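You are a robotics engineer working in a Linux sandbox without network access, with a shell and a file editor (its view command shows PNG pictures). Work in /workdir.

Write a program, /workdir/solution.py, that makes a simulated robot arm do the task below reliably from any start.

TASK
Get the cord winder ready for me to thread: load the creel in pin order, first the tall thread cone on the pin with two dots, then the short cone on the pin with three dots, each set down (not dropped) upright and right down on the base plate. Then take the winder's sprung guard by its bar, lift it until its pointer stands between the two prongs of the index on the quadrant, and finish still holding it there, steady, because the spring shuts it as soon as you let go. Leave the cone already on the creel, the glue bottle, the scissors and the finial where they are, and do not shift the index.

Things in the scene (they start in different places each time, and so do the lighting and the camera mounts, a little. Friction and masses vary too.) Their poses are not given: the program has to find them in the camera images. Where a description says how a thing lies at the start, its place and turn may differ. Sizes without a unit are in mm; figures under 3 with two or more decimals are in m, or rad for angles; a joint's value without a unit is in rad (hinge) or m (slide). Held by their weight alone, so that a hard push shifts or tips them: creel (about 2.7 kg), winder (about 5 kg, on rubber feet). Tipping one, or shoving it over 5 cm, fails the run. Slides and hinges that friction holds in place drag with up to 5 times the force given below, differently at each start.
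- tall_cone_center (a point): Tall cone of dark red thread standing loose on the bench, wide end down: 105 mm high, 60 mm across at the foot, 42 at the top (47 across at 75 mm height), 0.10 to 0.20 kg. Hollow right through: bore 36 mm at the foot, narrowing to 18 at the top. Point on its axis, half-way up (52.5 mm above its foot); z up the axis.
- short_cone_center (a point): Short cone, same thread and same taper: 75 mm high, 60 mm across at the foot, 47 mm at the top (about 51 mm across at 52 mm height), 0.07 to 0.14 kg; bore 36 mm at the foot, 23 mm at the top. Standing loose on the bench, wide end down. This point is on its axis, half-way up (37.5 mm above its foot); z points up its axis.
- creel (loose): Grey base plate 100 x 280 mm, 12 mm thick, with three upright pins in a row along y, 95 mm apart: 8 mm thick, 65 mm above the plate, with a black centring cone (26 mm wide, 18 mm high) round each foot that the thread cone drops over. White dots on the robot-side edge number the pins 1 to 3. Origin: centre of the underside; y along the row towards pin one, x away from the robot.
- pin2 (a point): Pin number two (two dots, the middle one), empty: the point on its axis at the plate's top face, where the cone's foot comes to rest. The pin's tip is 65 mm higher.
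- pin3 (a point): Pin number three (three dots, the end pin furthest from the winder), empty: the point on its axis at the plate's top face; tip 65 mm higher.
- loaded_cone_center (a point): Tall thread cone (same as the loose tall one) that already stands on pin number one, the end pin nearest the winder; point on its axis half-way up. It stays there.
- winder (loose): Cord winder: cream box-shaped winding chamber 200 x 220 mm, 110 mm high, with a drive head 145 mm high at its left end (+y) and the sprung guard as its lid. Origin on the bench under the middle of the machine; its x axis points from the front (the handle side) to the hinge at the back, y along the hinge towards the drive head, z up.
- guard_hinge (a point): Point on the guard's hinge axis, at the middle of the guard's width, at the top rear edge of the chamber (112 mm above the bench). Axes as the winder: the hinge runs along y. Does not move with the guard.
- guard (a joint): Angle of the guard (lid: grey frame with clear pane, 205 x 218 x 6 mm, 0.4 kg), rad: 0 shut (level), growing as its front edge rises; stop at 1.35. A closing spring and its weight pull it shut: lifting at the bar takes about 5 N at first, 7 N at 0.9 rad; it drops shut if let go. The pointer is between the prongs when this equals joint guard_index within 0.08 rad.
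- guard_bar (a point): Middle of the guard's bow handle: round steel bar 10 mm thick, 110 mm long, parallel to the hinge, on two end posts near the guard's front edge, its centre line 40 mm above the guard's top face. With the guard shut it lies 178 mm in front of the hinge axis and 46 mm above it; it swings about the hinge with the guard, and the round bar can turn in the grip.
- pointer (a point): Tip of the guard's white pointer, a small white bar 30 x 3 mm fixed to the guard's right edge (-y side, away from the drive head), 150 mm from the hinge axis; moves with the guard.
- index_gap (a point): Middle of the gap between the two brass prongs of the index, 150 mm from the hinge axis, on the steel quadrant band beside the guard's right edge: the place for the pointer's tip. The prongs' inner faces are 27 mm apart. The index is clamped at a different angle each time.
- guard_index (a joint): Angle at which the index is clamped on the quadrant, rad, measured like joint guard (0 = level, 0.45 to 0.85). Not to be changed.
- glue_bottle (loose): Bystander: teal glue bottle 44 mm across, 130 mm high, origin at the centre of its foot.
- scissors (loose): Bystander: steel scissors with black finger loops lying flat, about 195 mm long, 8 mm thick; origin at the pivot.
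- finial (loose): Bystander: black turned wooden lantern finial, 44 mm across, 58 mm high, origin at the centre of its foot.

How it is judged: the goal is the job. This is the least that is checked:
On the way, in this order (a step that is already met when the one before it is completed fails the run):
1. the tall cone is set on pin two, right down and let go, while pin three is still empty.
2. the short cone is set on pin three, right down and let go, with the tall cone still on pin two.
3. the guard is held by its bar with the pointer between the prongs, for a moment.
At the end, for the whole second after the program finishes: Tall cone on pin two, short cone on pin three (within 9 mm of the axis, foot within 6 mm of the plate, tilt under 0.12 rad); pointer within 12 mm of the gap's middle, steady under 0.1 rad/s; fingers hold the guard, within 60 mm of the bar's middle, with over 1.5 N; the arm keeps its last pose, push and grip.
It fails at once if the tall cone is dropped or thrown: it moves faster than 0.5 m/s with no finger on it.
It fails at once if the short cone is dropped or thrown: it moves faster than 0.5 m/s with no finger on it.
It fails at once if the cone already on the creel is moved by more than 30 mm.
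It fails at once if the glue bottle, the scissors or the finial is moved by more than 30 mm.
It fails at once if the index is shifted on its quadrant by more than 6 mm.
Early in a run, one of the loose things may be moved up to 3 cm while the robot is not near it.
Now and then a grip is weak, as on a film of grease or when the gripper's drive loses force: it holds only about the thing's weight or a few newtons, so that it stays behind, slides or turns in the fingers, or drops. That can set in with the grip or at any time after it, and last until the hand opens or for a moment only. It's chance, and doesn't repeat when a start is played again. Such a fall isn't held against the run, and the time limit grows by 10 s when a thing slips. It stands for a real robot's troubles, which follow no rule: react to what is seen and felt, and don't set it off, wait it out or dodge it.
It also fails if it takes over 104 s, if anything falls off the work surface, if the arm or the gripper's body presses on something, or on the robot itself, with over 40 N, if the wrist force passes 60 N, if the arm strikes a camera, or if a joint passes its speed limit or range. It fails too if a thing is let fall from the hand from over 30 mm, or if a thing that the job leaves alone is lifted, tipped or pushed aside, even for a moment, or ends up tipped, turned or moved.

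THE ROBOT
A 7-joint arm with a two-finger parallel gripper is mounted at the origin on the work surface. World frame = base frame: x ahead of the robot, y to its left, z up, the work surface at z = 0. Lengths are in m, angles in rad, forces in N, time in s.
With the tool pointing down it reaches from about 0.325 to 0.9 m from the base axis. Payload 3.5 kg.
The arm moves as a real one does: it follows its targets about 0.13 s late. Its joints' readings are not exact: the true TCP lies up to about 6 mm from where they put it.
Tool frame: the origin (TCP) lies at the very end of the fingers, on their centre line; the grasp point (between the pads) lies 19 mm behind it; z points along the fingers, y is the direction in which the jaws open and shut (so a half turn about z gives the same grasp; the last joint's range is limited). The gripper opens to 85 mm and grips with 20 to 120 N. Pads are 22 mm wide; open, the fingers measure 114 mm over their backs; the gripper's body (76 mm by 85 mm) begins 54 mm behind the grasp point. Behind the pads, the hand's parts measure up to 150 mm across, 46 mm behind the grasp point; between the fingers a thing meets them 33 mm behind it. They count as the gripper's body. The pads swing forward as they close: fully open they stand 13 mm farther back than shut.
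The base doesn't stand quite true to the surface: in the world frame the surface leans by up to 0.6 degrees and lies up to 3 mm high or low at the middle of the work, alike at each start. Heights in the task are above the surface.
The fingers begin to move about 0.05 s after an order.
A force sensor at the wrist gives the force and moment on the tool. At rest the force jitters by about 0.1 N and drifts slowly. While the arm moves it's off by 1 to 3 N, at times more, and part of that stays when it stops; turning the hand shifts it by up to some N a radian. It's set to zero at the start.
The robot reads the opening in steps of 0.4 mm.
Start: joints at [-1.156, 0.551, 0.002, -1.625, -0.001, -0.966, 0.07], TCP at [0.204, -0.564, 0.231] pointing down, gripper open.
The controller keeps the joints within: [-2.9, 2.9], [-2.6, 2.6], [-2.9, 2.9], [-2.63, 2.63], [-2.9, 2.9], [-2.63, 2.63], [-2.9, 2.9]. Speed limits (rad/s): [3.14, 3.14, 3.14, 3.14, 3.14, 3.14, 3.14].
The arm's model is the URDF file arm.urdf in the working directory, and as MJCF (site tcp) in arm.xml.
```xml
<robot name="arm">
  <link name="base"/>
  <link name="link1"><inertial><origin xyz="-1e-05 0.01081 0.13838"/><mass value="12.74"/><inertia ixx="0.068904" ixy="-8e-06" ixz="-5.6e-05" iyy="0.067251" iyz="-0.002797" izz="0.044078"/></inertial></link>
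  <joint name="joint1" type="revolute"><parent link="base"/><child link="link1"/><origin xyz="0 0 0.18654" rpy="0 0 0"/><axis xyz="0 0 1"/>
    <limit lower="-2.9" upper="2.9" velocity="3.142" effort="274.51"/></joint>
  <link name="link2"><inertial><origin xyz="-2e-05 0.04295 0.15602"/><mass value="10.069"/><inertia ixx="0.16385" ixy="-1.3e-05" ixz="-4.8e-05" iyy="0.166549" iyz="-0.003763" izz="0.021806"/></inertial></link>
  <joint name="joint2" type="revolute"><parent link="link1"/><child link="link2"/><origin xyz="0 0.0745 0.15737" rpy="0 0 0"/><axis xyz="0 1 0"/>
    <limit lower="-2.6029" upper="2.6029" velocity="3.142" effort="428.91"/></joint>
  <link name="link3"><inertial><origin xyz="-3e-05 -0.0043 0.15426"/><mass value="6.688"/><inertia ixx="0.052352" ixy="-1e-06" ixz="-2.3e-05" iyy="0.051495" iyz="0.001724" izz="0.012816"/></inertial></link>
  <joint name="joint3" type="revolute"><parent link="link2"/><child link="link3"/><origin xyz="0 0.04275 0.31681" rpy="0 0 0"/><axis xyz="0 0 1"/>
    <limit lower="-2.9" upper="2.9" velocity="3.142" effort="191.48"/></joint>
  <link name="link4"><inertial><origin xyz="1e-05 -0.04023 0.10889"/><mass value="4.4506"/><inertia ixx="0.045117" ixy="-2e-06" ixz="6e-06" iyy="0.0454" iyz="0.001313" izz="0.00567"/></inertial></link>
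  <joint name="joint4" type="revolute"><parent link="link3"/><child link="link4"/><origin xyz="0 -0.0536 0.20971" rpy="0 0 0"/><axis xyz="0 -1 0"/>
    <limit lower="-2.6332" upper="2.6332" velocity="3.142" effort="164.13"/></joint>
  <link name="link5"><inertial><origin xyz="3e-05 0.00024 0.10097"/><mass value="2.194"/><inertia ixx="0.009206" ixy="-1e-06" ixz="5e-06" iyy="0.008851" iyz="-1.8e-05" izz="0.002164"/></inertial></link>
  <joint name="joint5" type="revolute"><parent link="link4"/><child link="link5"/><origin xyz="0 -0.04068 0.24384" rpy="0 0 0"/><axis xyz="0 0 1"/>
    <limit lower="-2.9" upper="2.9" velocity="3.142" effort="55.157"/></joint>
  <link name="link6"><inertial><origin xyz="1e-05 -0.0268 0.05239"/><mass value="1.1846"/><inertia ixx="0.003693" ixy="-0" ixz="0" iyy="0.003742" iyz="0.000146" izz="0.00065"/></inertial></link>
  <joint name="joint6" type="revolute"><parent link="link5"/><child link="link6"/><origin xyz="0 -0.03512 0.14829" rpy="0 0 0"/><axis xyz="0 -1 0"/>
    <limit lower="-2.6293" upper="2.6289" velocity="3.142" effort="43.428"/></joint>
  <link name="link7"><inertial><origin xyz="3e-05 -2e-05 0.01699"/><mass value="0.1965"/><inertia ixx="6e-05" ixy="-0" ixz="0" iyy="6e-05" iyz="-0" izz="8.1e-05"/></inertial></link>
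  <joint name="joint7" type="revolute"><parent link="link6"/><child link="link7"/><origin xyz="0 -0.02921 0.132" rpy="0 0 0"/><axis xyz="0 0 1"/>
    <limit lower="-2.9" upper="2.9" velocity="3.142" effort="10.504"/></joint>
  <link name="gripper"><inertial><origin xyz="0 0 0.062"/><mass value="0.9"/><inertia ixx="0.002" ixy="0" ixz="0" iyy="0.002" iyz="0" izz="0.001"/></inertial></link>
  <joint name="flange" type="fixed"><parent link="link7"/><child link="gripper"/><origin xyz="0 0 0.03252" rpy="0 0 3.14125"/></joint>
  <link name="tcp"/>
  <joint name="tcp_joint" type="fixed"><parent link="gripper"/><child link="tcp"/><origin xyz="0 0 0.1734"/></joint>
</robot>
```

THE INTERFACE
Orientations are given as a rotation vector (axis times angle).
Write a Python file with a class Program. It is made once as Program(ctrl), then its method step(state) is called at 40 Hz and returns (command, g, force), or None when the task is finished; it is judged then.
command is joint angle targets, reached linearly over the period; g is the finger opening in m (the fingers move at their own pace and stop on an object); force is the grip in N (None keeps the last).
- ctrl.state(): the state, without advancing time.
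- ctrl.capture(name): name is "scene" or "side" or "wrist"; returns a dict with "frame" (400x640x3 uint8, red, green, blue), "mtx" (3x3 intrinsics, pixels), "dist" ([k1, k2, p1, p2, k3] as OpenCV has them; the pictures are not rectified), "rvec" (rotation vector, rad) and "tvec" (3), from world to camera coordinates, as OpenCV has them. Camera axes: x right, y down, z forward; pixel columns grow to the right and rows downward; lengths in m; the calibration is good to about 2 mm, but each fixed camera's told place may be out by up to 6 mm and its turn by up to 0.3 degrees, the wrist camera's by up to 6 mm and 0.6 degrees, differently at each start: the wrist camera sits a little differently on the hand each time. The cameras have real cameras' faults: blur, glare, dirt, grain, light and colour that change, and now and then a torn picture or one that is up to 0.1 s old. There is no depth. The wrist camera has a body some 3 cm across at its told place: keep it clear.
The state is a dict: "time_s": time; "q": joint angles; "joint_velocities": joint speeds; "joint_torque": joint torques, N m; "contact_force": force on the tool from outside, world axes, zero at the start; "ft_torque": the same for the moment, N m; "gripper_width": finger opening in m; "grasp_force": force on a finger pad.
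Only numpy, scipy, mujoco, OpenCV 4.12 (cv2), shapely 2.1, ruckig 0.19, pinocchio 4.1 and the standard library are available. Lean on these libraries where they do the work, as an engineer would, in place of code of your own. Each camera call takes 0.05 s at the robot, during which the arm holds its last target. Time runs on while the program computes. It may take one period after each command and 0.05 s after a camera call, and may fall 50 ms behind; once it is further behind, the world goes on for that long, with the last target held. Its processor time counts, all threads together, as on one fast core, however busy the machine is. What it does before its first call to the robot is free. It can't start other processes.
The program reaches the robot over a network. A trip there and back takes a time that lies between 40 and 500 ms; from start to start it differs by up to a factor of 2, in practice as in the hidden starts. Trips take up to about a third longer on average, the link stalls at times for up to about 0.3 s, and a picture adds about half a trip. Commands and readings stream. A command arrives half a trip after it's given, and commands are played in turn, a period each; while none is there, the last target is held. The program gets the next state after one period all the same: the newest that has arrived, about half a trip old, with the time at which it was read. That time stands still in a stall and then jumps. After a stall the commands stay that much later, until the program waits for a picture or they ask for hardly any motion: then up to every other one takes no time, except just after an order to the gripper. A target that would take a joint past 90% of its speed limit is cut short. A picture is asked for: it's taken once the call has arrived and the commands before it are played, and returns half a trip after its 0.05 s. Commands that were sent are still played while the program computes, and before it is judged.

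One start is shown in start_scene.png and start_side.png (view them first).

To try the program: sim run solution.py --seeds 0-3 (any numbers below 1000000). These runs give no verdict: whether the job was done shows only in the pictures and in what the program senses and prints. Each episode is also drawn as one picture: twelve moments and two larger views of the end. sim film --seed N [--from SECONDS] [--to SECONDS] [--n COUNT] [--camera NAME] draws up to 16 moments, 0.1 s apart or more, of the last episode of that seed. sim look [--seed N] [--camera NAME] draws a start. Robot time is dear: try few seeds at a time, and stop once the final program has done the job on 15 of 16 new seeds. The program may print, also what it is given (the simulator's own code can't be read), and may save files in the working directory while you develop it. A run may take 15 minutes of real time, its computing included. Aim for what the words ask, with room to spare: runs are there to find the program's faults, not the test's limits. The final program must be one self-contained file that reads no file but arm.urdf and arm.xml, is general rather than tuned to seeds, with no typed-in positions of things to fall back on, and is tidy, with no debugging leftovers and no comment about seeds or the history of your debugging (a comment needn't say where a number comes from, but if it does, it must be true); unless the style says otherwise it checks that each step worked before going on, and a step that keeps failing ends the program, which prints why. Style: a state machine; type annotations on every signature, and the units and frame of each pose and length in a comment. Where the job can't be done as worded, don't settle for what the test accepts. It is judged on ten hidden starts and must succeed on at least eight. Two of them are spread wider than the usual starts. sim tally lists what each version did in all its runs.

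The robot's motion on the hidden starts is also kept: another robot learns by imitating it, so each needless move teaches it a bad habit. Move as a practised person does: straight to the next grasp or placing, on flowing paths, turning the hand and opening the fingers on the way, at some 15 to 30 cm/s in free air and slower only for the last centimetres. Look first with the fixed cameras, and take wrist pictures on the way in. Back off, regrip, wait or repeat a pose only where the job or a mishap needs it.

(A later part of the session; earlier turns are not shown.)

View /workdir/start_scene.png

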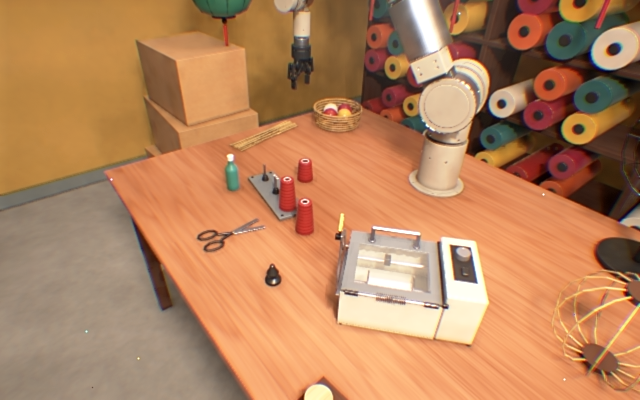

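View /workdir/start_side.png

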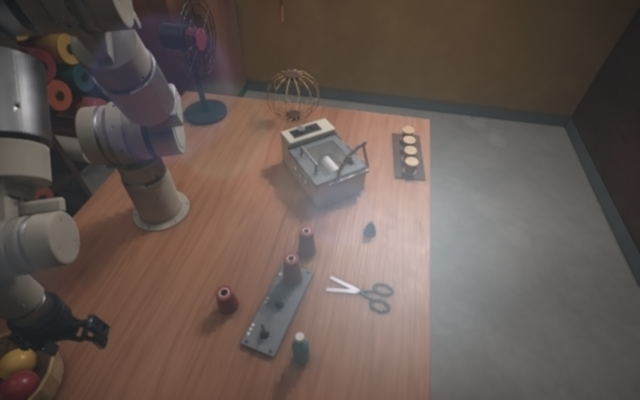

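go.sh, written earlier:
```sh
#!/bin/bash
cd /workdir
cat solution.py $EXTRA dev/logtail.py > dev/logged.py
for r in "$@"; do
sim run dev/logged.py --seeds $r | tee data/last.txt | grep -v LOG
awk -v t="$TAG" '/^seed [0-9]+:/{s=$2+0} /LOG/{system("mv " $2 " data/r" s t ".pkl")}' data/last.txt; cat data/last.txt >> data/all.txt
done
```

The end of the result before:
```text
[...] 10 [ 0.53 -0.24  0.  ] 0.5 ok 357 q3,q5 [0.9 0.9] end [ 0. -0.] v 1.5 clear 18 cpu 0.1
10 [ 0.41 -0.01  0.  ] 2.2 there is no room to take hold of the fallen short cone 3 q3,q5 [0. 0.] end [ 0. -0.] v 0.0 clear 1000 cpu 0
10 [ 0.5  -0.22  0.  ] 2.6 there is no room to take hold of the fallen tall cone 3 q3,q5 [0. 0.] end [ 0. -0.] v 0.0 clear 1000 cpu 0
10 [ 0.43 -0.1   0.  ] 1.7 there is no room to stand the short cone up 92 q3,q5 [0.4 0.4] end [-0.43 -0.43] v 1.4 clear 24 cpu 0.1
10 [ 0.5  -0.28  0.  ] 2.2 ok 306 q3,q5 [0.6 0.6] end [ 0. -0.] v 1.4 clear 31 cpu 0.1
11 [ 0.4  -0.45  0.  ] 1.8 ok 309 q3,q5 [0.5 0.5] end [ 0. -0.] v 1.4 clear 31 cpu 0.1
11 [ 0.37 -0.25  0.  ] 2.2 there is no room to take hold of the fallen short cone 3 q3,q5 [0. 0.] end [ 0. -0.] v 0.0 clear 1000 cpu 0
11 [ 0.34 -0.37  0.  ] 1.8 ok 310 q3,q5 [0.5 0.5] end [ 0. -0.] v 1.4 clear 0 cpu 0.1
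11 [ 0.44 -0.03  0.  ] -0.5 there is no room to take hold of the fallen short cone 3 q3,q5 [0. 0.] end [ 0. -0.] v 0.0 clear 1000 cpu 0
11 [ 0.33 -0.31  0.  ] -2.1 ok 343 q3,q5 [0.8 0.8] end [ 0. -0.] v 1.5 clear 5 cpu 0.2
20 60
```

```bash
cd /workdir; sed -i 's/TIE = np.array(\[0, 0, 1.0, 0, 1.0, 0, 0\])/TIE = np.array([0, 0, 1.0, 0, -1.0, 0, 0])/' solution.py; cat > dev/k.py <<'E'
import sys;sys.path.insert(0,'dev')
from show import *
q0=np.array([-1.156,.56,0,-1.625,0,-.966,.07])
# reachability of a lean towards each azimuth (relative to radial), low over the bench
for r in (.42,.5,.58,.66):
  for lean in (.6,.8,1.0,1.15):
    out=[]
    for az in np.arange(0,12)*np.pi/6:
        p=np.array([r,0,.03]);h=np.array([np.cos(az),np.sin(az),0]);s=Pose(p+UP*.12,pointing_down(0))
        q=arm.track(curve(arm.tool(q0),[],s),q0)[-1]
        R=turn(np.cross(UP,h)*lean)@s.r
        t=arm.track(curve(s,[],Pose(p,R)),q)
        out.append('  X ' if t is None else f'{np.abs(t[-1]-q).max():4.1f}')
    print(r,lean,*out)
E
python dev/k.py
```

```text
0.42 0.6  0.6  0.5  0.5  0.8   X    X    X    X   1.3  0.9  0.5  0.5
0.42 0.8  0.8  0.7  0.7  0.9   X    X    X    X   1.6  1.0  0.6  0.7
0.42 1.0  1.0  0.9  0.8  1.0  1.9   X    X    X   1.7  1.1  0.7  1.0
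0.42 1.15  1.2  1.1  0.9  1.1  1.9   X    X    X   1.8  1.1  0.8  1.1
0.5 0.6  0.6  0.5  0.5  0.7  1.2   X    X    X   1.1  0.7  0.5  0.5
0.5 0.8  0.9  0.8  0.6  0.8  1.6   X    X    X   1.4  0.9  0.6  0.8
0.5 1.0  1.1  1.0  0.8  0.9  1.8   X    X    X   1.6  1.0  0.7  1.0
0.5 1.15  1.3  1.2  0.9  1.0  1.8   X    X    X   1.7  1.0  0.9  1.2
0.58 0.6  0.7  0.6  0.5  0.6  1.0   X    X    X   0.9  0.6  0.4  0.6
0.58 0.8  1.0  0.8  0.6  0.8  1.4   X    X    X   1.2  0.7  0.6  0.9
0.58 1.0  1.3  1.1  0.7  0.8  1.6   X    X    X   1.4  0.8  0.8  1.1
0.58 1.15  1.6  1.3  0.8  0.9  1.7   X    X    X   1.5  0.9  0.9  1.4
0.66 0.6  0.8  0.7  0.5  0.5  0.9   X    X   1.0  0.8  0.5  0.4  0.7
0.66 0.8  1.2  1.0  0.6  0.7  1.2   X    X    X   1.1  0.6  0.6  1.0
0.66 1.0   X    X   0.8  0.7  1.4   X    X    X   1.3  0.7  0.8   X 
0.66 1.15   X    X   0.9  0.8  1.6   X    X    X   1.4  0.8  1.0   X
```

```bash
cd /workdir; cat > dev/dbg.py <<'E'
import sys;sys.path.insert(0,'.')
import solution as S,numpy as np,collections
cnt=collections.Counter()
def track(self,path,q):
    rows=[q]
    for i,pose in enumerate(path[1:]):
        rng=self.model.jnt_range.copy();self.model.jnt_range[:,1]=99
        q=self.joints(pose,q);self.model.jnt_range[:]=rng
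        if q is None: cnt['noconv']+=1;return None
        if np.abs(q-rows[-1]).max()>.3: cnt['jump%d'%(np.abs(q-rows[-1]).argmax()+1)]+=1;return None
        if (np.abs(q)>rng[:,1]-.06).any(): cnt['lim%d'%((np.abs(q)-rng[:,1]).argmax()+1)]+=1;return None
        rows.append(q)
    cnt['ok']+=1;return np.array(rows)
S.Arm.track=track
src=open('dev/dry2.py').read().replace("        sc.cones[cone].pose=old","        sc.cones[cone].pose=old;print('      ',dict(cnt));cnt.clear()").replace('range(12)','range(0,12,2)')
exec(src)
E
python dev/dbg.py -1 | cut -c1-90
```

```text
0 [ 0.5  -0.02  0.  ] -0.4 there is no room to take hold of the fallen tall cone 3 q3,q5 [
       {'ok': 1, 'jump7': 1}
0 [ 0.47 -0.31  0.  ] 1.3 ok 314 q3,q5 [0.7 0.7] end [ 0. -0.] v 1.4 clear 28 cpu 0.1
       {'ok': 12}
0 [ 0.51 -0.1   0.  ] 1.1 there is no room to take hold of the fallen tall cone 3 q3,q5 [0
       {'ok': 1}
0 [ 0.42 -0.25  0.  ] -0.3 there is no room to stand the short cone up 98 q3,q5 [0.1 0.1] 
       {'ok': 6, 'jump7': 57, 'lim7': 1, 'noconv': 1}
0 [ 0.67 -0.01  0.  ] -0.7 there is no room to take hold of the fallen tall cone 3 q3,q5 [
       {'ok': 1}
2 [ 0.51 -0.19  0.  ] -0.7 there is no room to take hold of the fallen tall cone 3 q3,q5 [
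       {'ok': 1}
2 [ 0.57 -0.05  0.  ] -2.7 there is no room to stand the short cone up 97 q3,q5 [0.6 0.6] 
       {'ok': 5, 'lim7': 3, 'noconv': 9, 'jump7': 3}
2 [ 0.46 -0.07  0.  ] -1.1 there is no room to take hold of the fallen tall cone 3 q3,q5 [
       {'ok': 1}
2 [ 0.71 -0.21  0.  ] -3.0 there is no room to take hold of the fallen short cone 3 q3,q5 
       {'ok': 1}
2 [ 0.46 -0.14  0.  ] -1.2 ok 312 q3,q5 [0.5 0.5] end [ 0. -0.] v 1.5 clear 18 cpu 0.1
       {'ok': 11, 'jump7': 3}
4 [ 0.53 -0.11  0.  ] 0.8 ok 357 q3,q5 [0.9 0.9] end [ 0. -0.] v 1.5 clear 8 cpu 0.1
       {'ok': 8, 'jump7': 1}
4 [ 0.54 -0.25  0.  ] -0.1 there is no room to take hold of the fallen short cone 3 q3,q5 
       {'ok': 1}
4 [ 0.53 -0.07  0.  ] -2.9 there is no room to take hold of the fallen tall cone 3 q3,q5 [
       {'ok': 1, 'noconv': 4}
4 [ 0.45 -0.18  0.  ] -0.8 ok 332 q3,q5 [0.7 0.8] end [ 0. -0.] v 1.5 clear 26 cpu 0.2
       {'ok': 11, 'jump7': 11}
4 [ 0.53 -0.08  0.  ] -1.9 ok 326 q3,q5 [0.6 0.6] end [ 0. -0.] v 1.5 clear 32 cpu 0.1
       {'ok': 11, 'jump7': 7, 'noconv': 2, 'jump6': 1}
6 [ 0.53 -0.01  0.  ] -1.9 ok 325 q3,q5 [0.6 0.6] end [ 0. -0.] v 1.5 clear 41 cpu 0.1
       {'ok': 11, 'jump7': 9, 'noconv': 1}
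6 [ 0.59 -0.27  0.  ] 0.9 ok 331 q3,q5 [1. 1.] end [ 0. -0.] v 1.5 clear 22 cpu 0.1
       {'ok': 13}
6 [0.47 0.06 0.  ] -1.3 ok 325 q3,q5 [0.9 0.9] end [ 0. -0.] v 1.4 clear 29 cpu 0.1
       {'ok': 10, 'jump7': 15, 'jump6': 1}
6 [ 0.61 -0.26  0.  ] 1.0 there is no room to stand the short cone up 102 q3,q5 [0.2 0.2] 
       {'ok': 7}
6 [ 0.5  -0.12  0.  ] 2.1 ok 302 q3,q5 [0.8 0.8] end [ 0. -0.] v 1.4 clear 36 cpu 0.1
       {'ok': 13}
8 [ 0.4 -0.1  0. ] 2.8 there is no room to take hold of the fallen tall cone 3 q3,q5 [0. 0
       {'ok': 1}
8 [ 0.48 -0.03  0.  ] -2.5 there is no room to take hold of the fallen short cone 3 q3,q5 
       {'ok': 1, 'jump6': 1, 'noconv': 4, 'jump7': 2}
8 [ 0.55 -0.28  0.  ] -2.0 ok 303 q3,q5 [0.6 0.6] end [ 0. -0.] v 1.4 clear 23 cpu 0.1
       {'ok': 12, 'jump7': 2}
8 [0.49 0.01 0.  ] -2.3 ok 344 q3,q5 [1.2 1.2] end [ 0. -0.] v 1.5 clear -6 cpu 0.2
       {'ok': 10, 'jump7': 8, 'noconv': 2}
8 [0.47 0.05 0.  ] -0.6 there is no room to take hold of the fallen tall cone 3 q3,q5 [0. 
       {'ok': 1}
10 [ 0.42 -0.15  0.  ] 0.2 there is no room to take hold of the fallen tall cone 3 q3,q5 [
       {'ok': 1}
10 [ 0.56 -0.06  0.  ] -2.8 there is no room to take hold of the fallen short cone 3 q3,q5
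       {'ok': 1, 'noconv': 3, 'jump3': 1, 'jump7': 1}
10 [ 0.56 -0.08  0.  ] 1.7 there is no room to take hold of the fallen tall cone 3 q3,q5 [
       {'ok': 1}
10 [ 0.53 -0.08  0.  ] -1.2 ok 455 q3,q5 [1. 1.] end [ 0. -0.] v 1.5 clear 20 cpu 0.7
       {'ok': 10, 'jump7': 11, 'noconv': 1, 'jump6': 1}
10 [ 0.6  -0.27  0.  ] 2.9 ok 313 q3,q5 [0.7 0.7] end [ 0. -0.] v 1.4 clear 10 cpu 0.1
       {'ok': 9, 'noconv': 5}
13 30
```

```bash
cd /workdir; python - <<'E'
import sys;sys.path.insert(0,'dev');from ed import Ed
e=Ed()
e.between("    s = np.linspace(0, along[-1], max(30","    leans = Slerp",'''    # Yaw is counted from the arm's own bearing, so it never turns past the last joint's stop.
    bearings = [np.arctan2(e.p[1], e.p[0]) for e in (start, end)]
    yaws = [b + wrap(e.yaw - b) for b, e in zip(bearings, (start, end))]
    s = np.linspace(0, along[-1], int(max(30, along[-1] / 0.008, abs(yaws[1] - yaws[0]) / 0.025)))
    first, last = np.minimum(straight, 0.35 * s[-1])
    u = np.clip((s - first) / (s[-1] - first - last), 0, 1)
    u = u * u * (3 - 2 * u)
''')
e.r("zip(spline(np.interp(s, along, t)), yaws, leans(u).as_matrix())]","zip(spline(np.interp(s, along, t)), np.interp(u, (0, 1), yaws), leans(u).as_matrix())]")
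e.between("    def slant_grasps","    def bar_pose",'''    def side_grasps(self, pose: Pose) -> list[Pose]:
        """Tool poses on the cone lying at pose, best first: leaning over its top end, then not."""
        axis, grasps = pose.r[:, 2], []
        jaws = unit(np.cross(UP, axis))
        places = [(lean, self.cone.height * MM - 0.02) for lean in (0.8, 0.6, 1.0, 0.45)]
        places += [(lean, self.cone.height * MM * f) for lean in (0.0, -0.3) for f in (0.45, 0.7, 0.25)]
        for (lean, height), side in itertools.product(places, (1, -1)):
            spot = pose.to_parent(UP * height)
            z = -np.sin(lean) * axis - np.cos(lean) * np.cross(axis, jaws)
            tool = Pose(spot + z * PAD_BACK, np.stack([np.cross(side * jaws, z), side * jaws, z], 1))
            lowest = tool.p[2] - 0.011 * abs(tool.r[2, 0]) - self.scene.floor(spot)[2]
            girth = np.interp(height / MM, (0, self.cone.height), (self.cone.foot, self.cone.top)) * MM
            grasps.append(backed(tool, max(0.0, (0.004 - lowest) / -z[2], girth - 0.022)))
        return grasps

    def effort(self, path: Sequence[Pose]) -> float:
        """The farthest any joint travels (rad) on path; infinite if the arm cannot follow it."""
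        track = self.arm.track(path, self.q)
        return np.inf if track is None else float(np.abs(np.diff(track, axis=0)).sum(0).max())

    def room_at(self, grasp: Pose) -> float:
        """The gap (m) that the hand has on its way in to a side grasp."""
        return clearance([backed(grasp, d) for d in (0, SIDE_HOVER / 2, SIDE_HOVER)],
                         hand_boxes(SIDE_OPENING), self.scene.obstacles(but=self.loose)).min()

    def side_grasp(self) -> Pose:
        """The best grasp on the lying cone that has room and that the arm can get to."""
        grasps = self.side_grasps(self.loose.pose)
        rooms = np.array([self.room_at(grasp) for grasp in grasps])
        liking = np.minimum(rooms, 0.014) - 0.0002 * np.arange(len(grasps))
        for i in np.argsort(-liking):
            hover = backed(grasps[i], SIDE_HOVER)
            if rooms[i] > 0 and self.effort(self.path_to(hover, SIDE_OPENING)
                                            + curve(hover, [], grasps[i])) < 4.0:
                return grasps[i]
        raise GiveUp(f"there is no room to take hold of the fallen {self.cone.name}")

    def resting_places(self) -> Iterator[Pose]:
        """Tool poses that put the cone held crosswise down in the open: upright if that can be."""
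        start, cone = self.target, self.target @ self.held
        spots = bench_points(0.03)
        room = KDTree(self.scene.obstacles(but=self.loose)[:, :2]).query(spots[:, :2])[0]
        spots = spots[(room > 0.1) & (np.abs(np.linalg.norm(spots, axis=1) - 0.53) < 0.1)]
        spots = [self.scene.floor(spots[i]) for i in
                 peaks_of(spots, -np.linalg.norm(spots - start.p, axis=1), 8, 0.08)]
        upright = self.seat(start.p, start).r
        if upright[2, 2] < -np.cos(1.2):
            for foot, swing in itertools.product(spots, sorted(span(np.pi, np.pi / 6), key=abs)):
                r = turn(UP * swing) @ upright
                yield Pose(foot - r @ self.held.p, r)
        heading = np.arctan2(cone.r[1, 2], cone.r[0, 2])
        for middle, across in itertools.product(spots, (1.3, -1.3)):
            wanted = np.arctan2(middle[1], middle[0]) + across
            lying = self.cone.lying(middle, wanted)
            if max(map(self.room_at, self.side_grasps(lying)[:2])) > 0.025:
                r = turn(UP * (wanted - heading)) @ start.r
                yield Pose(lying.p - r @ self.held.p, r)

    def resting_place(self) -> Pose:
        """The first of those that has room and that the arm can get to."""
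        for seat in self.resting_places():
            above = Pose(seat.p + UP * REST_HOVER, seat.r)
            if (self.room_at(seat) > 0.02 and self.effort(curve(self.target, [above.p], seat)) < 3.0
                    and self.effort(self.carry_path(above) + curve(above, [], seat)) < 3.0):
                return seat
        raise GiveUp(f"there is no room to stand the {self.cone.name} up")

''')
e.r("SLANT_HOVER","SIDE_HOVER",0);e.r("STAND_HOVER","REST_HOVER",0)
e.r("REST_HOVER = 0.06              # m above the bench at which that cone is turned upright","REST_HOVER = 0.06               # m above the bench from which that cone is lowered\nSIDE_OPENING = 0.076            # m, on the way in to it")
e.r("SIDE_HOVER = 0.08 ","SIDE_HOVER = 0.08  ")
e.r("Iterable, Sequence","Iterable, Iterator, Sequence")
e.between("    def reach_cone","    def carry_to",'''    def reach_cone(self) -> Moves:
        """Go to just short of the cone and find it in the wrist camera."""
        loose, name = self.loose, self.cone.name
        if loose.upright:
            grasp = self.top_grasp(self.scene.creel.pose.yaw - np.pi / 2)
            hover, opening = backed(grasp, GRIP_DEPTH + HOVER), CONE_OPENING
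        else:
            grasp = self.side_grasp()
            hover, opening = backed(grasp, SIDE_HOVER), SIDE_OPENING
        if not (yield from self.reach(hover, opening)):
            return self.failed(f"the hand met something on its way to the {name}", Step.FIND_CONE)
        view = self.wrist_view()
        if not loose.refit(view, 0.4):
            return self.failed(f"the {name} is not where it was seen", Step.FIND_CONE)
        if loose.upright and np.linalg.norm(loose.pose.p - self.pin) < 0.007:
            return self.next_job()  # it has slipped right down its own pin
        self.check_neighbours(view, grasp, opening, [loose])
        return Step.GRASP_CONE

    def grasp_cone(self) -> Moves:
        """Bring the fingers round the cone and grip it."""
        cone, loose, hover, opening = self.cone, self.loose, self.target, self.opening
        if loose.upright:
            grasp, grip = self.top_grasp(hover.yaw), GRIP
        else:
            alike = [g for g in self.side_grasps(loose.pose) if np.trace(g.r.T @ hover.r) > 2.8]
            if not alike:
                return self.failed(f"the {cone.name} has rolled on", Step.REACH_CONE)
            grasp = max(alike, key=lambda g: min(self.room_at(g), 0.014) / 0.1 + np.trace(g.r.T @ hover.r))
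            grip = FIRM_GRIP
        if not (yield from self.move_in(grasp, GRIP_DEPTH)):
            yield from self.withdraw(0.07)
            return self.failed(f"the hand met something by the {cone.name}", Step.FIND_CONE)
        # A grip narrower than the cone's top has only caught its flank.
        thinnest = 2 * cone.top * MM + (0.002 if loose.upright else -0.003)
        if not (yield from self.close_fingers(grip, thinnest, 2 * cone.foot * MM + 0.002)):
            yield from self.open_fingers(opening)
            return self.failed(f"the fingers have no hold on the {cone.name}", Step.REACH_CONE)
        self.held = grasp.inverse() @ loose.pose
        if not loose.upright:
            return Step.STAND_UP
        if min(np.linalg.norm((loose.pose.p - self.scene.pin(n))[:2]) for n in (2, 3)) < 0.02:
            yield from self.withdraw(PIN_TOP)  # off the pin that it fell on
        return Step.CARRY

''')
e.between("    def stand_up","    # ------------------------------------------------------------ states: the guard",'''    def stand_up(self) -> Moves:
        """Stand the fallen cone on a free spot, or first lay it there if it was hemmed in."""
        seat = self.resting_place()
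        rest = seat @ self.held
        if not (yield from self.carry_to(Pose(seat.p + UP * REST_HOVER, seat.r))):
            return self.slipped()
        if rest.r[2, 2] > 0.8:
            self.refit_held(self.wrist_view())
            seat = self.seat(rest.p, self.target)
        miss = yield from self.lower(seat, 0.025)
        if self.cone_lost():
            return self.slipped()
        if miss is None:
            raise GiveUp(f"the bench is not felt under the {self.cone.name}")
        yield from self.release()
        self.believe(rest)
        return Step.REACH_CONE

    def believe(self, pose: Pose) -> None:
        """Note that the loose cone has come to rest at about pose."""
        self.loose.pose, self.loose.doubt = pose, FINE_FALLEN
        if self.loose.upright:
            self.loose.pose, self.loose.doubt = Pose.level(self.scene.floor(pose.p)), FINE_ROUND

''')
e.between("        self.loose.pose = pose\n        if self.loose.upright","        return Step.REACH_CONE\n\n    def stand_up","        self.believe(pose)\n")
e.w()
e=Ed('dev/dry2.py');e.r("yield from P.stand_up();yield from P.reach_cone()","yield from P.stand_up();yield from P.reach_cone()\n            if not P.loose.upright:\n                two.append(1);yield from P.grasp_cone();yield from P.stand_up();yield from P.reach_cone();assert P.loose.upright")
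e.r("g=run();","two=[];g=run();");e.r("res,len(qs)","res,two,len(qs)")
e.r("(P.target@P.held).p[2]<.0 and (P.target@P.held).r[2,2]>.9","(P.target@P.held).p[2]<(0 if (P.target@P.held).r[2,2]>.9 else .0295)");e.w()
E
export OMP_NUM_THREADS=1 OPENBLAS_NUM_THREADS=1;python dev/dry2.py -1 | cut -c1-150
```

```text
0 [ 0.5  -0.02  0.  ] -0.4 ok [1] 646 q3,q5 [0.6 0.5] end [ 0. -0.] v 1.4 clear 24 cpu 0.2
0 [ 0.47 -0.31  0.  ] 1.3 ok [] 299 q3,q5 [0.6 0.6] end [ 0. -0.] v 1.4 clear 18 cpu 0.0
0 [ 0.51 -0.1   0.  ] 1.1 ok [1] 497 q3,q5 [0.6 0.6] end [ 0. -0.] v 1.4 clear 18 cpu 0.1
0 [ 0.42 -0.25  0.  ] -0.3 ok [] 341 q3,q5 [0.6 0.6] end [ 0. -0.] v 1.5 clear 43 cpu 0.1
0 [ 0.67 -0.01  0.  ] -0.7 ok [1] 665 q3,q5 [0.6 0.7] end [ 0. -0.] v 1.4 clear -6 cpu 0.1
1 [ 0.49 -0.33  0.  ] -2.2 ok [] 391 q3,q5 [0.8 0.8] end [ 0. -0.] v 1.5 clear 52 cpu 0.1
1 [0.51 0.03 0.  ] -1.3 ok [] 311 q3,q5 [0.9 0.9] end [ 0. -0.] v 1.4 clear -1 cpu 0.3
1 [ 0.64 -0.35  0.  ] 0.2 ok [1] 555 q3,q5 [0.7 0.7] end [ 0. -0.] v 1.4 clear 2 cpu 0.4
1 [ 0.55 -0.03  0.  ] 1.5 ok [1] 484 q3,q5 [0.7 0.7] end [ 0. -0.] v 1.5 clear 14 cpu 0.2
1 [ 0.46 -0.22  0.  ] -1.0 ok [] 455 q3,q5 [0.9 0.9] end [ 0. -0.] v 1.4 clear 36 cpu 0.1
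2 [ 0.5  -0.21  0.  ] 0.9 ok [1] 493 q3,q5 [0.7 0.7] end [ 0. -0.] v 1.5 clear 11 cpu 0.2
2 [ 0.54 -0.09  0.  ] -1.8 ok [1] 629 q3,q5 [0.5 0.5] end [ 0. -0.] v 1.4 clear 6 cpu 0.2
2 [ 0.46 -0.05  0.  ] -1.0 ok [1] 618 q3,q5 [0.7 0.7] end [ 0. -0.] v 1.5 clear -4 cpu 0.1
2 [ 0.5  -0.06  0.  ] 2.7 ok [1] 588 q3,q5 [0.5 0.5] end [ 0. -0.] v 1.4 clear 5 cpu 0.2
2 [ 0.51 -0.18  0.  ] -2.3 ok [] 432 q3,q5 [1. 1.] end [ 0. -0.] v 1.5 clear -6 cpu 0.2
3 [ 0.48 -0.16  0.  ] -1.9 ok [] 441 q3,q5 [0.6 0.6] end [ 0. -0.] v 1.5 clear -5 cpu 0.1
3 [ 0.46 -0.09  0.  ] -0.3 ok [1] 564 q3,q5 [0.4 0.4] end [ 0. -0.] v 1.4 clear 9 cpu 0.2
3 [ 0.47 -0.19  0.  ] -2.5 ok [1] 569 q3,q5 [0.6 0.6] end [ 0. -0.] v 1.4 clear 2 cpu 0.1
3 [ 0.36 -0.3   0.  ] 1.8 ok [1] 479 q3,q5 [0.7 0.7] end [ 0. -0.] v 1.5 clear 48 cpu 0.1
3 [ 0.5  -0.21  0.  ] 1.8 ok [1] 492 q3,q5 [0.7 0.7] end [ 0. -0.] v 1.4 clear -4 cpu 0.2
4 [ 0.54 -0.03  0.  ] 0.5 there is no room to stand the tall cone up [] 99 q3,q5 [0. 0.] end [-0.03 -0.03] v 1.4 clear 34 cpu 0.1
4 [ 0.54 -0.29  0.  ] -1.0 ok [] 447 q3,q5 [0.8 0.8] end [ 0. -0.] v 1.4 clear 9 cpu 0.1
4 [ 0.53 -0.    0.  ] 3.0 ok [1] 603 q3,q5 [0.7 0.7] end [ 0. -0.] v 1.5 clear 22 cpu 0.1
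4 [ 0.51 -0.2   0.  ] -1.7 ok [] 419 q3,q5 [0.9 0.9] end [ 0. -0.] v 1.5 clear 26 cpu 0.1
4 [0.51 0.03 0.  ] 0.4 ok [1] 545 q3,q5 [0.7 0.7] end [ 0. -0.] v 1.5 clear 7 cpu 0.2
5 [ 0.43 -0.51  0.  ] -1.2 ok [] 403 q3,q5 [0.6 0.6] end [ 0. -0.] v 1.4 clear 36 cpu 0.1
5 [ 0.62 -0.28  0.  ] 1.5 there is no room to stand the short cone up [] 83 q3,q5 [0.1 0.1] end [-0.06 -0.06] v 1.4 clear 3 cpu 0.1
5 [ 0.29 -0.4   0.  ] 0.0 the arm cannot reach [ 0.32  -0.42   0.111] [] 267 q3,q5 [1.  0.9] end [0.9 0.9] v 1.5 clear 41 cpu 0.1
5 [ 0.42 -0.19  0.  ] 1.1 there is no room to stand the short cone up [] 95 q3,q5 [0.1 0.1] end [-0.07 -0.07] v 1.4 clear 20 cpu 0.0
5 [ 0.37 -0.31  0.  ] -3.1 ok [1] 555 q3,q5 [0.4 0.4] end [ 0. -0.] v 1.5 clear 30 cpu 0.1
6 [0.49 0.03 0.  ] -0.1 ok [1] 685 q3,q5 [0.8 0.8] end [ 0. -0.] v 1.4 clear 29 cpu 0.1
6 [ 0.61 -0.26  0.  ] -2.7 ok [1] 564 q3,q5 [0.6 0.5] end [ 0. -0.] v 1.5 clear 27 cpu 0.1
6 [0.56 0.03 0.  ] 1.3 ok [1] 482 q3,q5 [0.8 0.8] end [ 0. -0.] v 1.5 clear 21 cpu 0.1
6 [ 0.51 -0.17  0.  ] -1.6 ok [] 426 q3,q5 [0.9 0.9] end [ 0. -0.] v 1.5 clear 27 cpu 0.1
6 [ 0.55 -0.    0.  ] 2.3 ok [1] 604 q3,q5 [0.4 0.4] end [ 0. -0.] v 1.4 clear 15 cpu 0.3
7 [ 0.71 -0.22  0.  ] -0.0 ok [1] 648 q3,q5 [0.6 0.6] end [ 0. -0.] v 1.5 clear 3 cpu 0.3
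7 [ 0.56 -0.25  0.  ] -1.1 ok [1] 591 q3,q5 [0.6 0.6] end [ 0. -0.] v 1.4 clear 34 cpu 0.1
7 [ 0.66 -0.26  0.  ] -0.4 ok [1] 615 q3,q5 [0.4 0.4] end [ 0. -0.] v 1.5 clear 7 cpu 0.3
7 [ 0.62 -0.24  0.  ] -1.0 ok [1] 608 q3,q5 [0.6 0.6] end [ 0. -0.] v 1.4 clear 27 cpu 0.2
7 [ 0.54 -0.32  0.  ] 0.0 ok [] 435 q3,q5 [1.1 1.1] end [ 0. -0.] v 1.5 clear 25 cpu 0.1
8 [ 0.38 -0.29  0.  ] -0.1 ok [] 351 q3,q5 [0.5 0.5] end [ 0. -0.] v 1.4 clear 41 cpu 0.1
8 [ 0.46 -0.06  0.  ] 1.2 ok [1] 485 q3,q5 [0.6 0.6] end [ 0. -0.] v 1.4 clear 15 cpu 0.2
8 [ 0.47 -0.14  0.  ] -0.6 ok [1] 607 q3,q5 [0.4 0.4] end [ 0. -0.] v 1.5 clear 14 cpu 0.1
8 [ 0.31 -0.11  0.  ] 0.1 ok [] 370 q3,q5 [0.5 0.5] end [ 0. -0.] v 1.4 clear 36 cpu 0.1
8 [ 0.41 -0.18  0.  ] 2.3 ok [1] 569 q3,q5 [0.4 0.4] end [ 0. -0.] v 1.5 clear 39 cpu 0.1
9 [0.52 0.01 0.  ] 2.0 ok [1] 497 q3,q5 [0.7 0.7] end [ 0. -0.] v 1.5 clear 26 cpu 0.1
9 [ 0.55 -0.1   0.  ] 3.0 ok [1] 564 q3,q5 [0.4 0.4] end [ 0. -0.] v 1.5 clear 5 cpu 0.1
9 [ 0.51 -0.11  0.  ] -1.5 ok [1] 594 q3,q5 [0.7 0.7] end [ 0. -0.] v 1.5 clear 42 cpu 0.1
9 [ 0.5 -0.2  0. ] 2.5 ok [1] 557 q3,q5 [0.4 0.4] end [ 0. -0.] v 1.5 clear 33 cpu 0.1
9 [ 0.54 -0.    0.  ] 2.8 ok [1] 602 q3,q5 [0.9 0.9] end [ 0. -0.] v 1.5 clear -2 cpu 0.3
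10 [ 0.53 -0.24  0.  ] 0.5 ok [] 350 q3,q5 [0.9 0.9] end [ 0. -0.] v 1.5 clear 18 cpu 0.0
10 [ 0.41 -0.01  0.  ] 2.2 there is no room to stand the short cone up [] 82 q3,q5 [0.1 0.1] end [-0.1  -0.11] v 1.3 clear 28 cpu 0.3
10 [ 0.5  -0.22  0.  ] 2.6 ok [1] 557 q3,q5 [0.4 0.4] end [ 0. -0.] v 1.5 clear 38 cpu 0.1
10 [ 0.43 -0.1   0.  ] 1.7 there is no room to stand the short cone up [] 94 q3,q5 [0.4 0.5] end [-0.45 -0.45] v 1.4 clear 19 cpu 0.0
10 [ 0.5  -0.28  0.  ] 2.2 ok [] 306 q3,q5 [0.6 0.6] end [ 0. -0.] v 1.4 clear 38 cpu 0.1
11 [ 0.4  -0.45  0.  ] 1.8 ok [] 302 q3,q5 [0.5 0.5] end [ 0. -0.] v 1.4 clear 14 cpu 0.1
11 [ 0.37 -0.25  0.  ] 2.2 ok [1] 473 q3,q5 [0.6 0.6] end [ 0. -0.] v 1.4 clear 4 cpu 0.4
11 [ 0.34 -0.37  0.  ] 1.8 ok [] 312 q3,q5 [0.5 0.5] end [ 0. -0.] v 1.4 clear -1 cpu 0.1
11 [ 0.44 -0.03  0.  ] -0.5 ok [1] 654 q3,q5 [0.5 0.5] end [ 0. -0.] v 1.4 clear -11 cpu 0.4
11 [ 0.33 -0.31  0.  ] -2.1 ok [] 339 q3,q5 [0.8 0.8] end [ 0. -0.] v 1.5 clear 5 cpu 0.1
54 60
```

```bash
cd /workdir; python - <<'E'
import sys;sys.path.insert(0,'dev');from ed import Ed
e=Ed()
e.r('''    def darkness(self)''','''    def greyness(self) -> Array:
        """1 at and near pixels that lack the colour of the wood around them, else 0."""
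        red, _, blue = cv2.split(cv2.GaussianBlur(self.rgb, (0, 0), 0.8))
        warmth = red - blue
        return cv2.dilate(np.float32(warmth < 0.5 * cv2.blur(warmth, (41, 41))), np.ones((5, 5)))

    def sample(self, image: Array, points: Array) -> Array:
        """Values of an image made from this picture at world points (m); 0 outside it."""
        pixels = np.float32(self.project(points))
        return cv2.remap(image, np.atleast_3d(pixels.T).T.reshape(-1, *pixels.shape[-2:]), None,
                         cv2.INTER_LINEAR).reshape(pixels.shape[:-1])

    def darkness(self)''')
e.r("np.atleast_3d(pixels.T).T.reshape(-1, *pixels.shape[-2:]), None,\n                         cv2.INTER_LINEAR)","pixels.reshape(-1, *pixels.shape[-2:]), None,\n                         cv2.INTER_LINEAR)")
e.between("        bench = self.project(WORK_AREA[::40])","        tint = ((red","""        bench = WORK_AREA[::40]
        a, b, typical = (float(np.median(self.sample(c, bench)))
                         for c in (red - green, green - blue, light))
""")
e.r("np.abs(cv2.remap(tint, bench, None, cv2.INTER_NEAREST))","np.abs(self.sample(tint, bench))")
e.between("    inside, outside = (cv2.remap","    return inside - 0.7","    inside, outside = (view.sample(tint, np.array(p)).mean(0) for p in (inner, outer))\n")
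e.between("    pixels = np.float32(after.project","\n\ndef find_fallen",'''    print("   moved", np.sum(np.abs(after.sample(change, WORK_AREA + UP * 0.03)) > 0.45))  # DEV
    return bool(np.sum(np.abs(after.sample(change, WORK_AREA + UP * 0.03)) > 0.45) > 8)
''')
e.between("        pixels = np.float32(view.project(WORK_AREA + UP * 0.035","    spots = [scene.floor","        score += view.sample(cv2.GaussianBlur(tint, (0, 0), 4), WORK_AREA + UP * 0.035)\n")
e.r("    bystanders: list[Thing]\n","    bystanders: list[Thing]\n    covered: Array  # points (m) of the bench that were not bare at the start, as under the scissors\n")
e.r("column(58, 24, 16), FINE_ROUND)])","column(58, 24, 16), FINE_ROUND)],\n        free[np.all([v.sample(v.greyness(), free) > 0.5 for v in views], 0)])")
e.r('''        spots = spots[(room > 0.1) & (np.abs(np.linalg.norm(spots, axis=1) - 0.53) < 0.1)]''','''        bare = KDTree(self.scene.covered).query(spots)[0] > 0.08
        spots = spots[(room > 0.09) & bare & (np.abs(np.linalg.norm(spots, axis=1) - 0.54) < 0.12)]''')
e.r("axis=1), 8, 0.08)]","axis=1), 12, 0.07)]")
e.r("self.side_grasps(lying)[:2])) > 0.025","self.side_grasps(lying)[:4])) > 0.02")
e.r("(1.3, -1.3)","(1.3, -1.3, 0.8, -0.8)")
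e.w()
E
export OMP_NUM_THREADS=1 OPENBLAS_NUM_THREADS=1;python dev/dry2.py -1 | grep -v " ok " | cut -c1-150; python - <<'E' | grep -v survey
import sys;sys.path.insert(0,'dev')
from t1 import *
ims=[]
for d in D:
    V=[View(d['scene0']),View(d['side0'])];S=find_scene(V);im=d['scene0']['frame'].copy()
    for q in V[0].project(S.covered): im[int(q[1])%400,int(q[0])%640]=(0,255,0)
    ims.append(im[90:390,100:580])
cv2.imwrite('pics/z1.png',np.vstack([np.hstack(ims[i:i+4]) for i in (0,4,8)])[...,::-1])
E
dev/go.sh 2-5
```

View /workdir/pics/z1.png

```text
seed 2: ran (31.37 s, 0.72 s of it while the program computed)
  peaks (forces smoothed over 0.04 s; joint_speed as a share of its limit): {'wrist_N': 16.04, 'joint_speed': 0.32}
  printed:
      0.0 s  SURVEY
       mount [ 0.0034 -0.0006  0.0021] 0.72
       survey 0.72 0.72 [[1.02, 1.29], [0.54, 0.65]] [ 0.473 -0.144  0.   ] [ 0.527 -0.066  0.   ] [ 0.616 -0.207  0.   ] [0.548 0.293 0.   ] 0.77
      0.0 s  REACH_CONE
       refit edges [ 0.4658 -0.1499 -0.0036] [-7.2 -5.9 -3.6] 0.0 [0. 0. 1.] 0.69
      4.2 s  GRASP_CONE
       grip 0.047291 30.5 [0.6 0.1 4.2]
      5.8 s  CARRY
       held [0.1 0.5 6.7] [-0.002  0.003  1.   ] 0.97 0.0105
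       refit creel_edges [ 0.6052 -0.2153 -0.0029] [-10.8  -8.5  -2.9] -0.232 [ 0.006 -0.006  1.   ] 0.9
      7.5 s  SET_DOWN
       touch -0.0003 [-0.2 -0.4  4.7] 0.045486
      9.6 s  REACH_CONE
       refit edges [ 0.5284 -0.0489 -0.0027] [ 1.4 17.1 -2.7] 0.0 [0. 0. 1.] 0.57
       neighbour [2.9 4.4 0. ] 0.65
     11.3 s  GRASP_CONE
       grip 0.051623 32.1 [-0.8  0.2  7.9]
     13.2 s  CARRY
             the short cone slipped from the fingers
     14.2 s  FIND_CONE
       refit edges [ 0.5256 -0.0479 -0.0025] [-2.9  1.   0.2] 0.0 [0. 0. 1.] 0.83
     14.4 s  REACH_CONE
       refit edges [ 0.5276 -0.0458 -0.0057] [ 2.   2.1 -3.2] 0.0 [0. 0. 1.] 0.76
       neighbour [2.8 4.2 0. ] 0.67
     15.7 s  GRASP_CONE
       grip 0.052705999999999996 32.5 [-0.6  1.2 15.4]
     17.6 s  CARRY
       held [-1.1 -1.3  1.5] [0.022 0.005 1.   ] 0.87 0.0
       refit creel [ 0.6054 -0.2137 -0.0036] [ 0.2  1.5 -0.7] -0.238 [ 0.006 -0.006  1.   ] 0.97
       refit bottle_edges [ 0.6684 -0.398  -0.0043] [-11.6 -14.   -4.3] 0.0 [0. 0. 1.] 0.82
     19.8 s  SET_DOWN
       touch -0.0007 [ 0.  -0.1  3.5] 0.052705999999999996
     22.2 s  REACH_BAR
       refit winder_edges [ 0.5424  0.2827 -0.0012] [ -5.2 -10.2  -1.2] 0.772 [0.003 0.002 1.   ] 0.89
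       index 0.594 0.35 0.19
     25.3 s  GRASP_BAR
       grip 0.008664 31.1 [ 3.5  3.8 -3.1]
     27.3 s  LIFT_GUARD
     28.9 s  CHECK_POINTER
       check 0.619 index 0.594 0.64 0.36 guard 0.607 0.31 0.25 [  3.4  -1.2 -11.9] 0.008664
    Done: the creel is loaded and the guard is held at the index.
seed 3: ran (30.06 s, 1.04 s of it while the program computed)
  peaks (forces smoothed over 0.04 s; joint_speed as a share of its limit): {'wrist_N': 15.24, 'joint_speed': 0.3}
  printed:
      0.0 s  SURVEY
       mount [0.0009 0.0001 0.0051] 0.89
       survey 0.78 0.71 [[1.14, 1.15], [0.71, 0.59]] [ 0.503 -0.048  0.   ] [ 0.539 -0.267  0.   ] [ 0.657 -0.128  0.   ] [0.513 0.225 0.   ] 0.73
      0.0 s  REACH_CONE
       refit edges [ 0.498  -0.049  -0.0053] [-5.  -1.  -5.3] 0.0 [0. 0. 1.] 0.88
      5.4 s  GRASP_CONE
       grip 0.046569 31.5 [-0.3  0.1  5. ]
      7.4 s  CARRY
       held [-0.9 -0.7  0.8] [0.011 0.001 1.   ] 0.89 0.0
       refit creel_edges [ 0.6502 -0.1299 -0.0036] [-6.5 -1.6 -3.6] -0.196 [ 0.006 -0.005  1.   ] 0.88
      9.2 s  SET_DOWN
       touch -0.0025 [-0.7  0.2  5.9] 0.046569
     12.6 s  REACH_CONE
       refit edges [ 0.5328 -0.2666 -0.0034] [-6.2  0.4 -3.4] 0.0 [0. 0. 1.] 0.82
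       neighbour [ 3.1 -3.6  0. ] 0.69
     14.3 s  GRASP_CONE
       grip 0.052344999999999996 32.7 [-0.6 -0.  11.5]
     16.7 s  CARRY
       held [-0.4  0.5 -0.1] [ 0.005 -0.005  1.   ] 0.77 0.0
       refit creel [ 0.6495 -0.1288 -0.004 ] [-0.7  1.2 -0.4] -0.2 [ 0.006 -0.005  1.   ] 0.92
     18.3 s  SET_DOWN
       touch 0.0009 [-0.7  0.6 12.4] 0.052344999999999996
     20.7 s  REACH_BAR
       refit winder_edges [0.5077 0.2229 0.    ] [-5.  -2.5  0. ] 0.738 [-0.    -0.002  1.   ] 0.91
       index 0.456 0.43 0.16
     23.4 s  GRASP_BAR
       grip 0.008664 31.3 [ 1.5  1.9 -0.7]
     25.5 s  LIFT_GUARD
     26.9 s  CHECK_POINTER
       check 0.481 index 0.456 0.67 0.28 guard 0.457 0.28 0.27 [  4.7   1.5 -13.1] 0.008664
    Done: the creel is loaded and the guard is held at the index.
seed 4: ran (28.74 s, 0.97 s of it while the program computed)
  peaks (forces smoothed over 0.04 s; joint_speed as a share of its limit): {'wrist_N': 24.67, 'joint_speed': 0.32}
  printed:
      0.0 s  SURVEY
       mount [-0.0003  0.0001 -0.0014] 0.66
       survey 0.76 0.61 [[0.88, 0.7], [0.46, 0.47]] [ 0.428 -0.174  0.   ] [ 0.365 -0.243  0.   ] [ 0.566 -0.254  0.   ] [0.551 0.233 0.   ] 1.16
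      0.0 s  REACH_CONE
       refit edges [ 0.4321 -0.1684 -0.0038] [ 4.1  5.6 -3.8] 0.0 [0. 0. 1.] 0.78
      4.8 s  GRASP_CONE
       grip 0.047291 30.9 [0.6 0.9 6.5]
      6.8 s  CARRY
       held [-1.3 -0.3  0.6] [ 0.018 -0.     1.   ] 0.94 0.0
       refit creel_edges [ 0.5675 -0.2477 -0.0049] [ 1.2  6.2 -4.9] -0.185 [ 0.    -0.003  1.   ] 0.91
      8.5 s  SET_DOWN
       touch 0.0004 [-1.   2.1  6.7] 0.047291
     11.0 s  REACH_CONE
       refit edges [ 0.3702 -0.2359 -0.0006] [ 5.2  7.1 -0.6] 0.0 [0. 0. 1.] 0.84
     12.8 s  GRASP_CONE
       grip 0.051262 30.9 [0.6 1.2 5.8]
     14.7 s  CARRY
       held [-0.7  0.3 -0.1] [ 0.005 -0.01   1.   ] 0.88 0.0
       refit creel [ 0.5675 -0.2467 -0.0052] [ 0.   1.  -0.3] -0.195 [ 0.001 -0.003  1.   ] 0.93
       refit bottle_edges [ 0.6385 -0.4247 -0.0039] [ 0.5  1.3 -3.9] 0.0 [0. 0. 1.] 0.69
     16.6 s  SET_DOWN
       touch 0.0026 [ 0.5  2.4 12. ] 0.051262
     18.9 s  REACH_BAR
       refit winder_edges [ 0.556   0.2321 -0.0012] [ 4.5 -1.2 -1.2] 1.185 [0.005 0.    1.   ] 0.82
       index 0.726 0.27 0.1
     21.8 s  GRASP_BAR
       grip 0.008664 31.1 [ 1.1  0.7 -0.2]
     23.8 s  LIFT_GUARD
     25.6 s  CHECK_POINTER
       check 0.751 index 0.726 0.53 0.21 guard 0.709 0.31 0.24 [ 4.2 -7.1 -5.6] 0.008664
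    Done: the creel is loaded and the guard is held at the index.
seed 5: ran (33.42 s, 1.18 s of it while the program computed)
  peaks (forces smoothed over 0.04 s; joint_speed as a share of its limit): {'wrist_N': 31.03, 'joint_speed': 0.44}
  printed:
      0.0 s  SURVEY
       mount [-0.0045 -0.0014  0.0004] 0.71
       survey 0.71 0.56 [[0.82, 0.86], [0.71, 0.41]] [ 0.41  -0.378  0.   ] [ 0.434 -0.168  0.   ] [ 0.527 -0.257  0.   ] [0.564 0.225 0.   ] 0.91
      0.0 s  REACH_CONE
       refit edges [ 0.4068 -0.3754 -0.0016] [-3.2  2.6 -1.6] 0.0 [0. 0. 1.] 0.68
      4.5 s  GRASP_CONE
       grip 0.046569 31.7 [ 0.7 -0.7  7.8]
      6.3 s  CARRY
             the tall cone slipped from the fingers
      7.4 s  FIND_CONE
       refit edges [ 0.4005 -0.3535 -0.004 ] [-6.3 21.9 -2.4] 0.0 [0. 0. 1.] 0.66
      7.6 s  REACH_CONE
       refit edges [ 0.4015 -0.3516 -0.0031] [1.  1.9 0.9] 0.0 [0. 0. 1.] 0.69
       neighbour [ 0.2 -9.4  0. ] 0.7
      9.0 s  GRASP_CONE
       grip 0.046208 31.5 [1.1 0.2 4.3]
     11.2 s  CARRY
       held [-1.3 -0.1  0.6] [ 0.011 -0.001  1.   ] 0.96 0.0
       refit creel_edges [ 0.5237 -0.2516 -0.0038] [-3.3  5.4 -3.8] -0.238 [-0.005 -0.     1.   ] 0.89
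     12.9 s  SET_DOWN
       touch 0.0008 [ 0.5  1.2 11.9] 0.046208
     15.2 s  REACH_CONE
       refit edges [ 0.4328 -0.1651 -0.002 ] [-1.2  2.9 -2. ] 0.0 [0. 0. 1.] 0.85
       neighbour [ -1.3 -21.5   0. ] 0.6
       neighbour [  0.9 -19.7   0. ] 0.64
     17.0 s  GRASP_CONE
       grip 0.051623 31.8 [ 0.2  0.8 13.2]
     19.2 s  CARRY
       held [-0.6 -1.2  0.3] [0.014 0.013 1.   ] 1.0 0.0
       refit creel [ 0.5262 -0.2505 -0.0054] [ 1.6 20.8 -1.6] -0.252 [-0.006 -0.001  1.   ] 1.0
       refit bottle_edges [ 0.6076 -0.4019 -0.0048] [-6.4 12.1 -4.8] 0.0 [0. 0. 1.] 0.41
       neighbour [-3.3 -6.7  0. ] 0.87
     21.2 s  SET_DOWN
       touch 0.0033 [-0.2  0.1  9.5] 0.051623
     23.9 s  REACH_BAR
       refit winder_edges [ 0.5649  0.2196 -0.002 ] [ 0.4 -5.3 -2. ] 0.921 [ 0.003 -0.003  1.   ] 0.83
       index 0.678 0.28 0.08
     26.8 s  GRASP_BAR
       grip 0.008664 31.2 [-0.3  3.1 -0.1]
     28.8 s  LIFT_GUARD
     30.5 s  CHECK_POINTER
       check 0.703 index 0.678 0.57 0.19 guard 0.685 0.3 0.2 [ 1.3 -5.6 -7.4] 0.008664
    Done: the creel is loaded and the guard is held at the index.
seed 2 drawn, picture: /workdir/pics/film_24_2.png
seed 3 drawn, picture: /workdir/pics/film_24_3.png
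seed 4 drawn, picture: /workdir/pics/film_24_4.png
seed 5 drawn, picture: /workdir/pics/film_24_5.png
4 run
Traceback (most recent call last):
  File "/workdir/dev/dry2.py", line 32, in <module>
    P.state=st;t=time.time();r=next(g,None);ts.append(time.time()-t)
                               ~~~~^^^^^^^^
  File "/workdir/dev/dry2.py", line 27, in run
    two.append(1);yield from P.grasp_cone();yield from P.stand_up();yield from P.reach_cone();assert P.loose.upright
                                                                                                     ^^^^^^^^^^^^^^^
AssertionError
```

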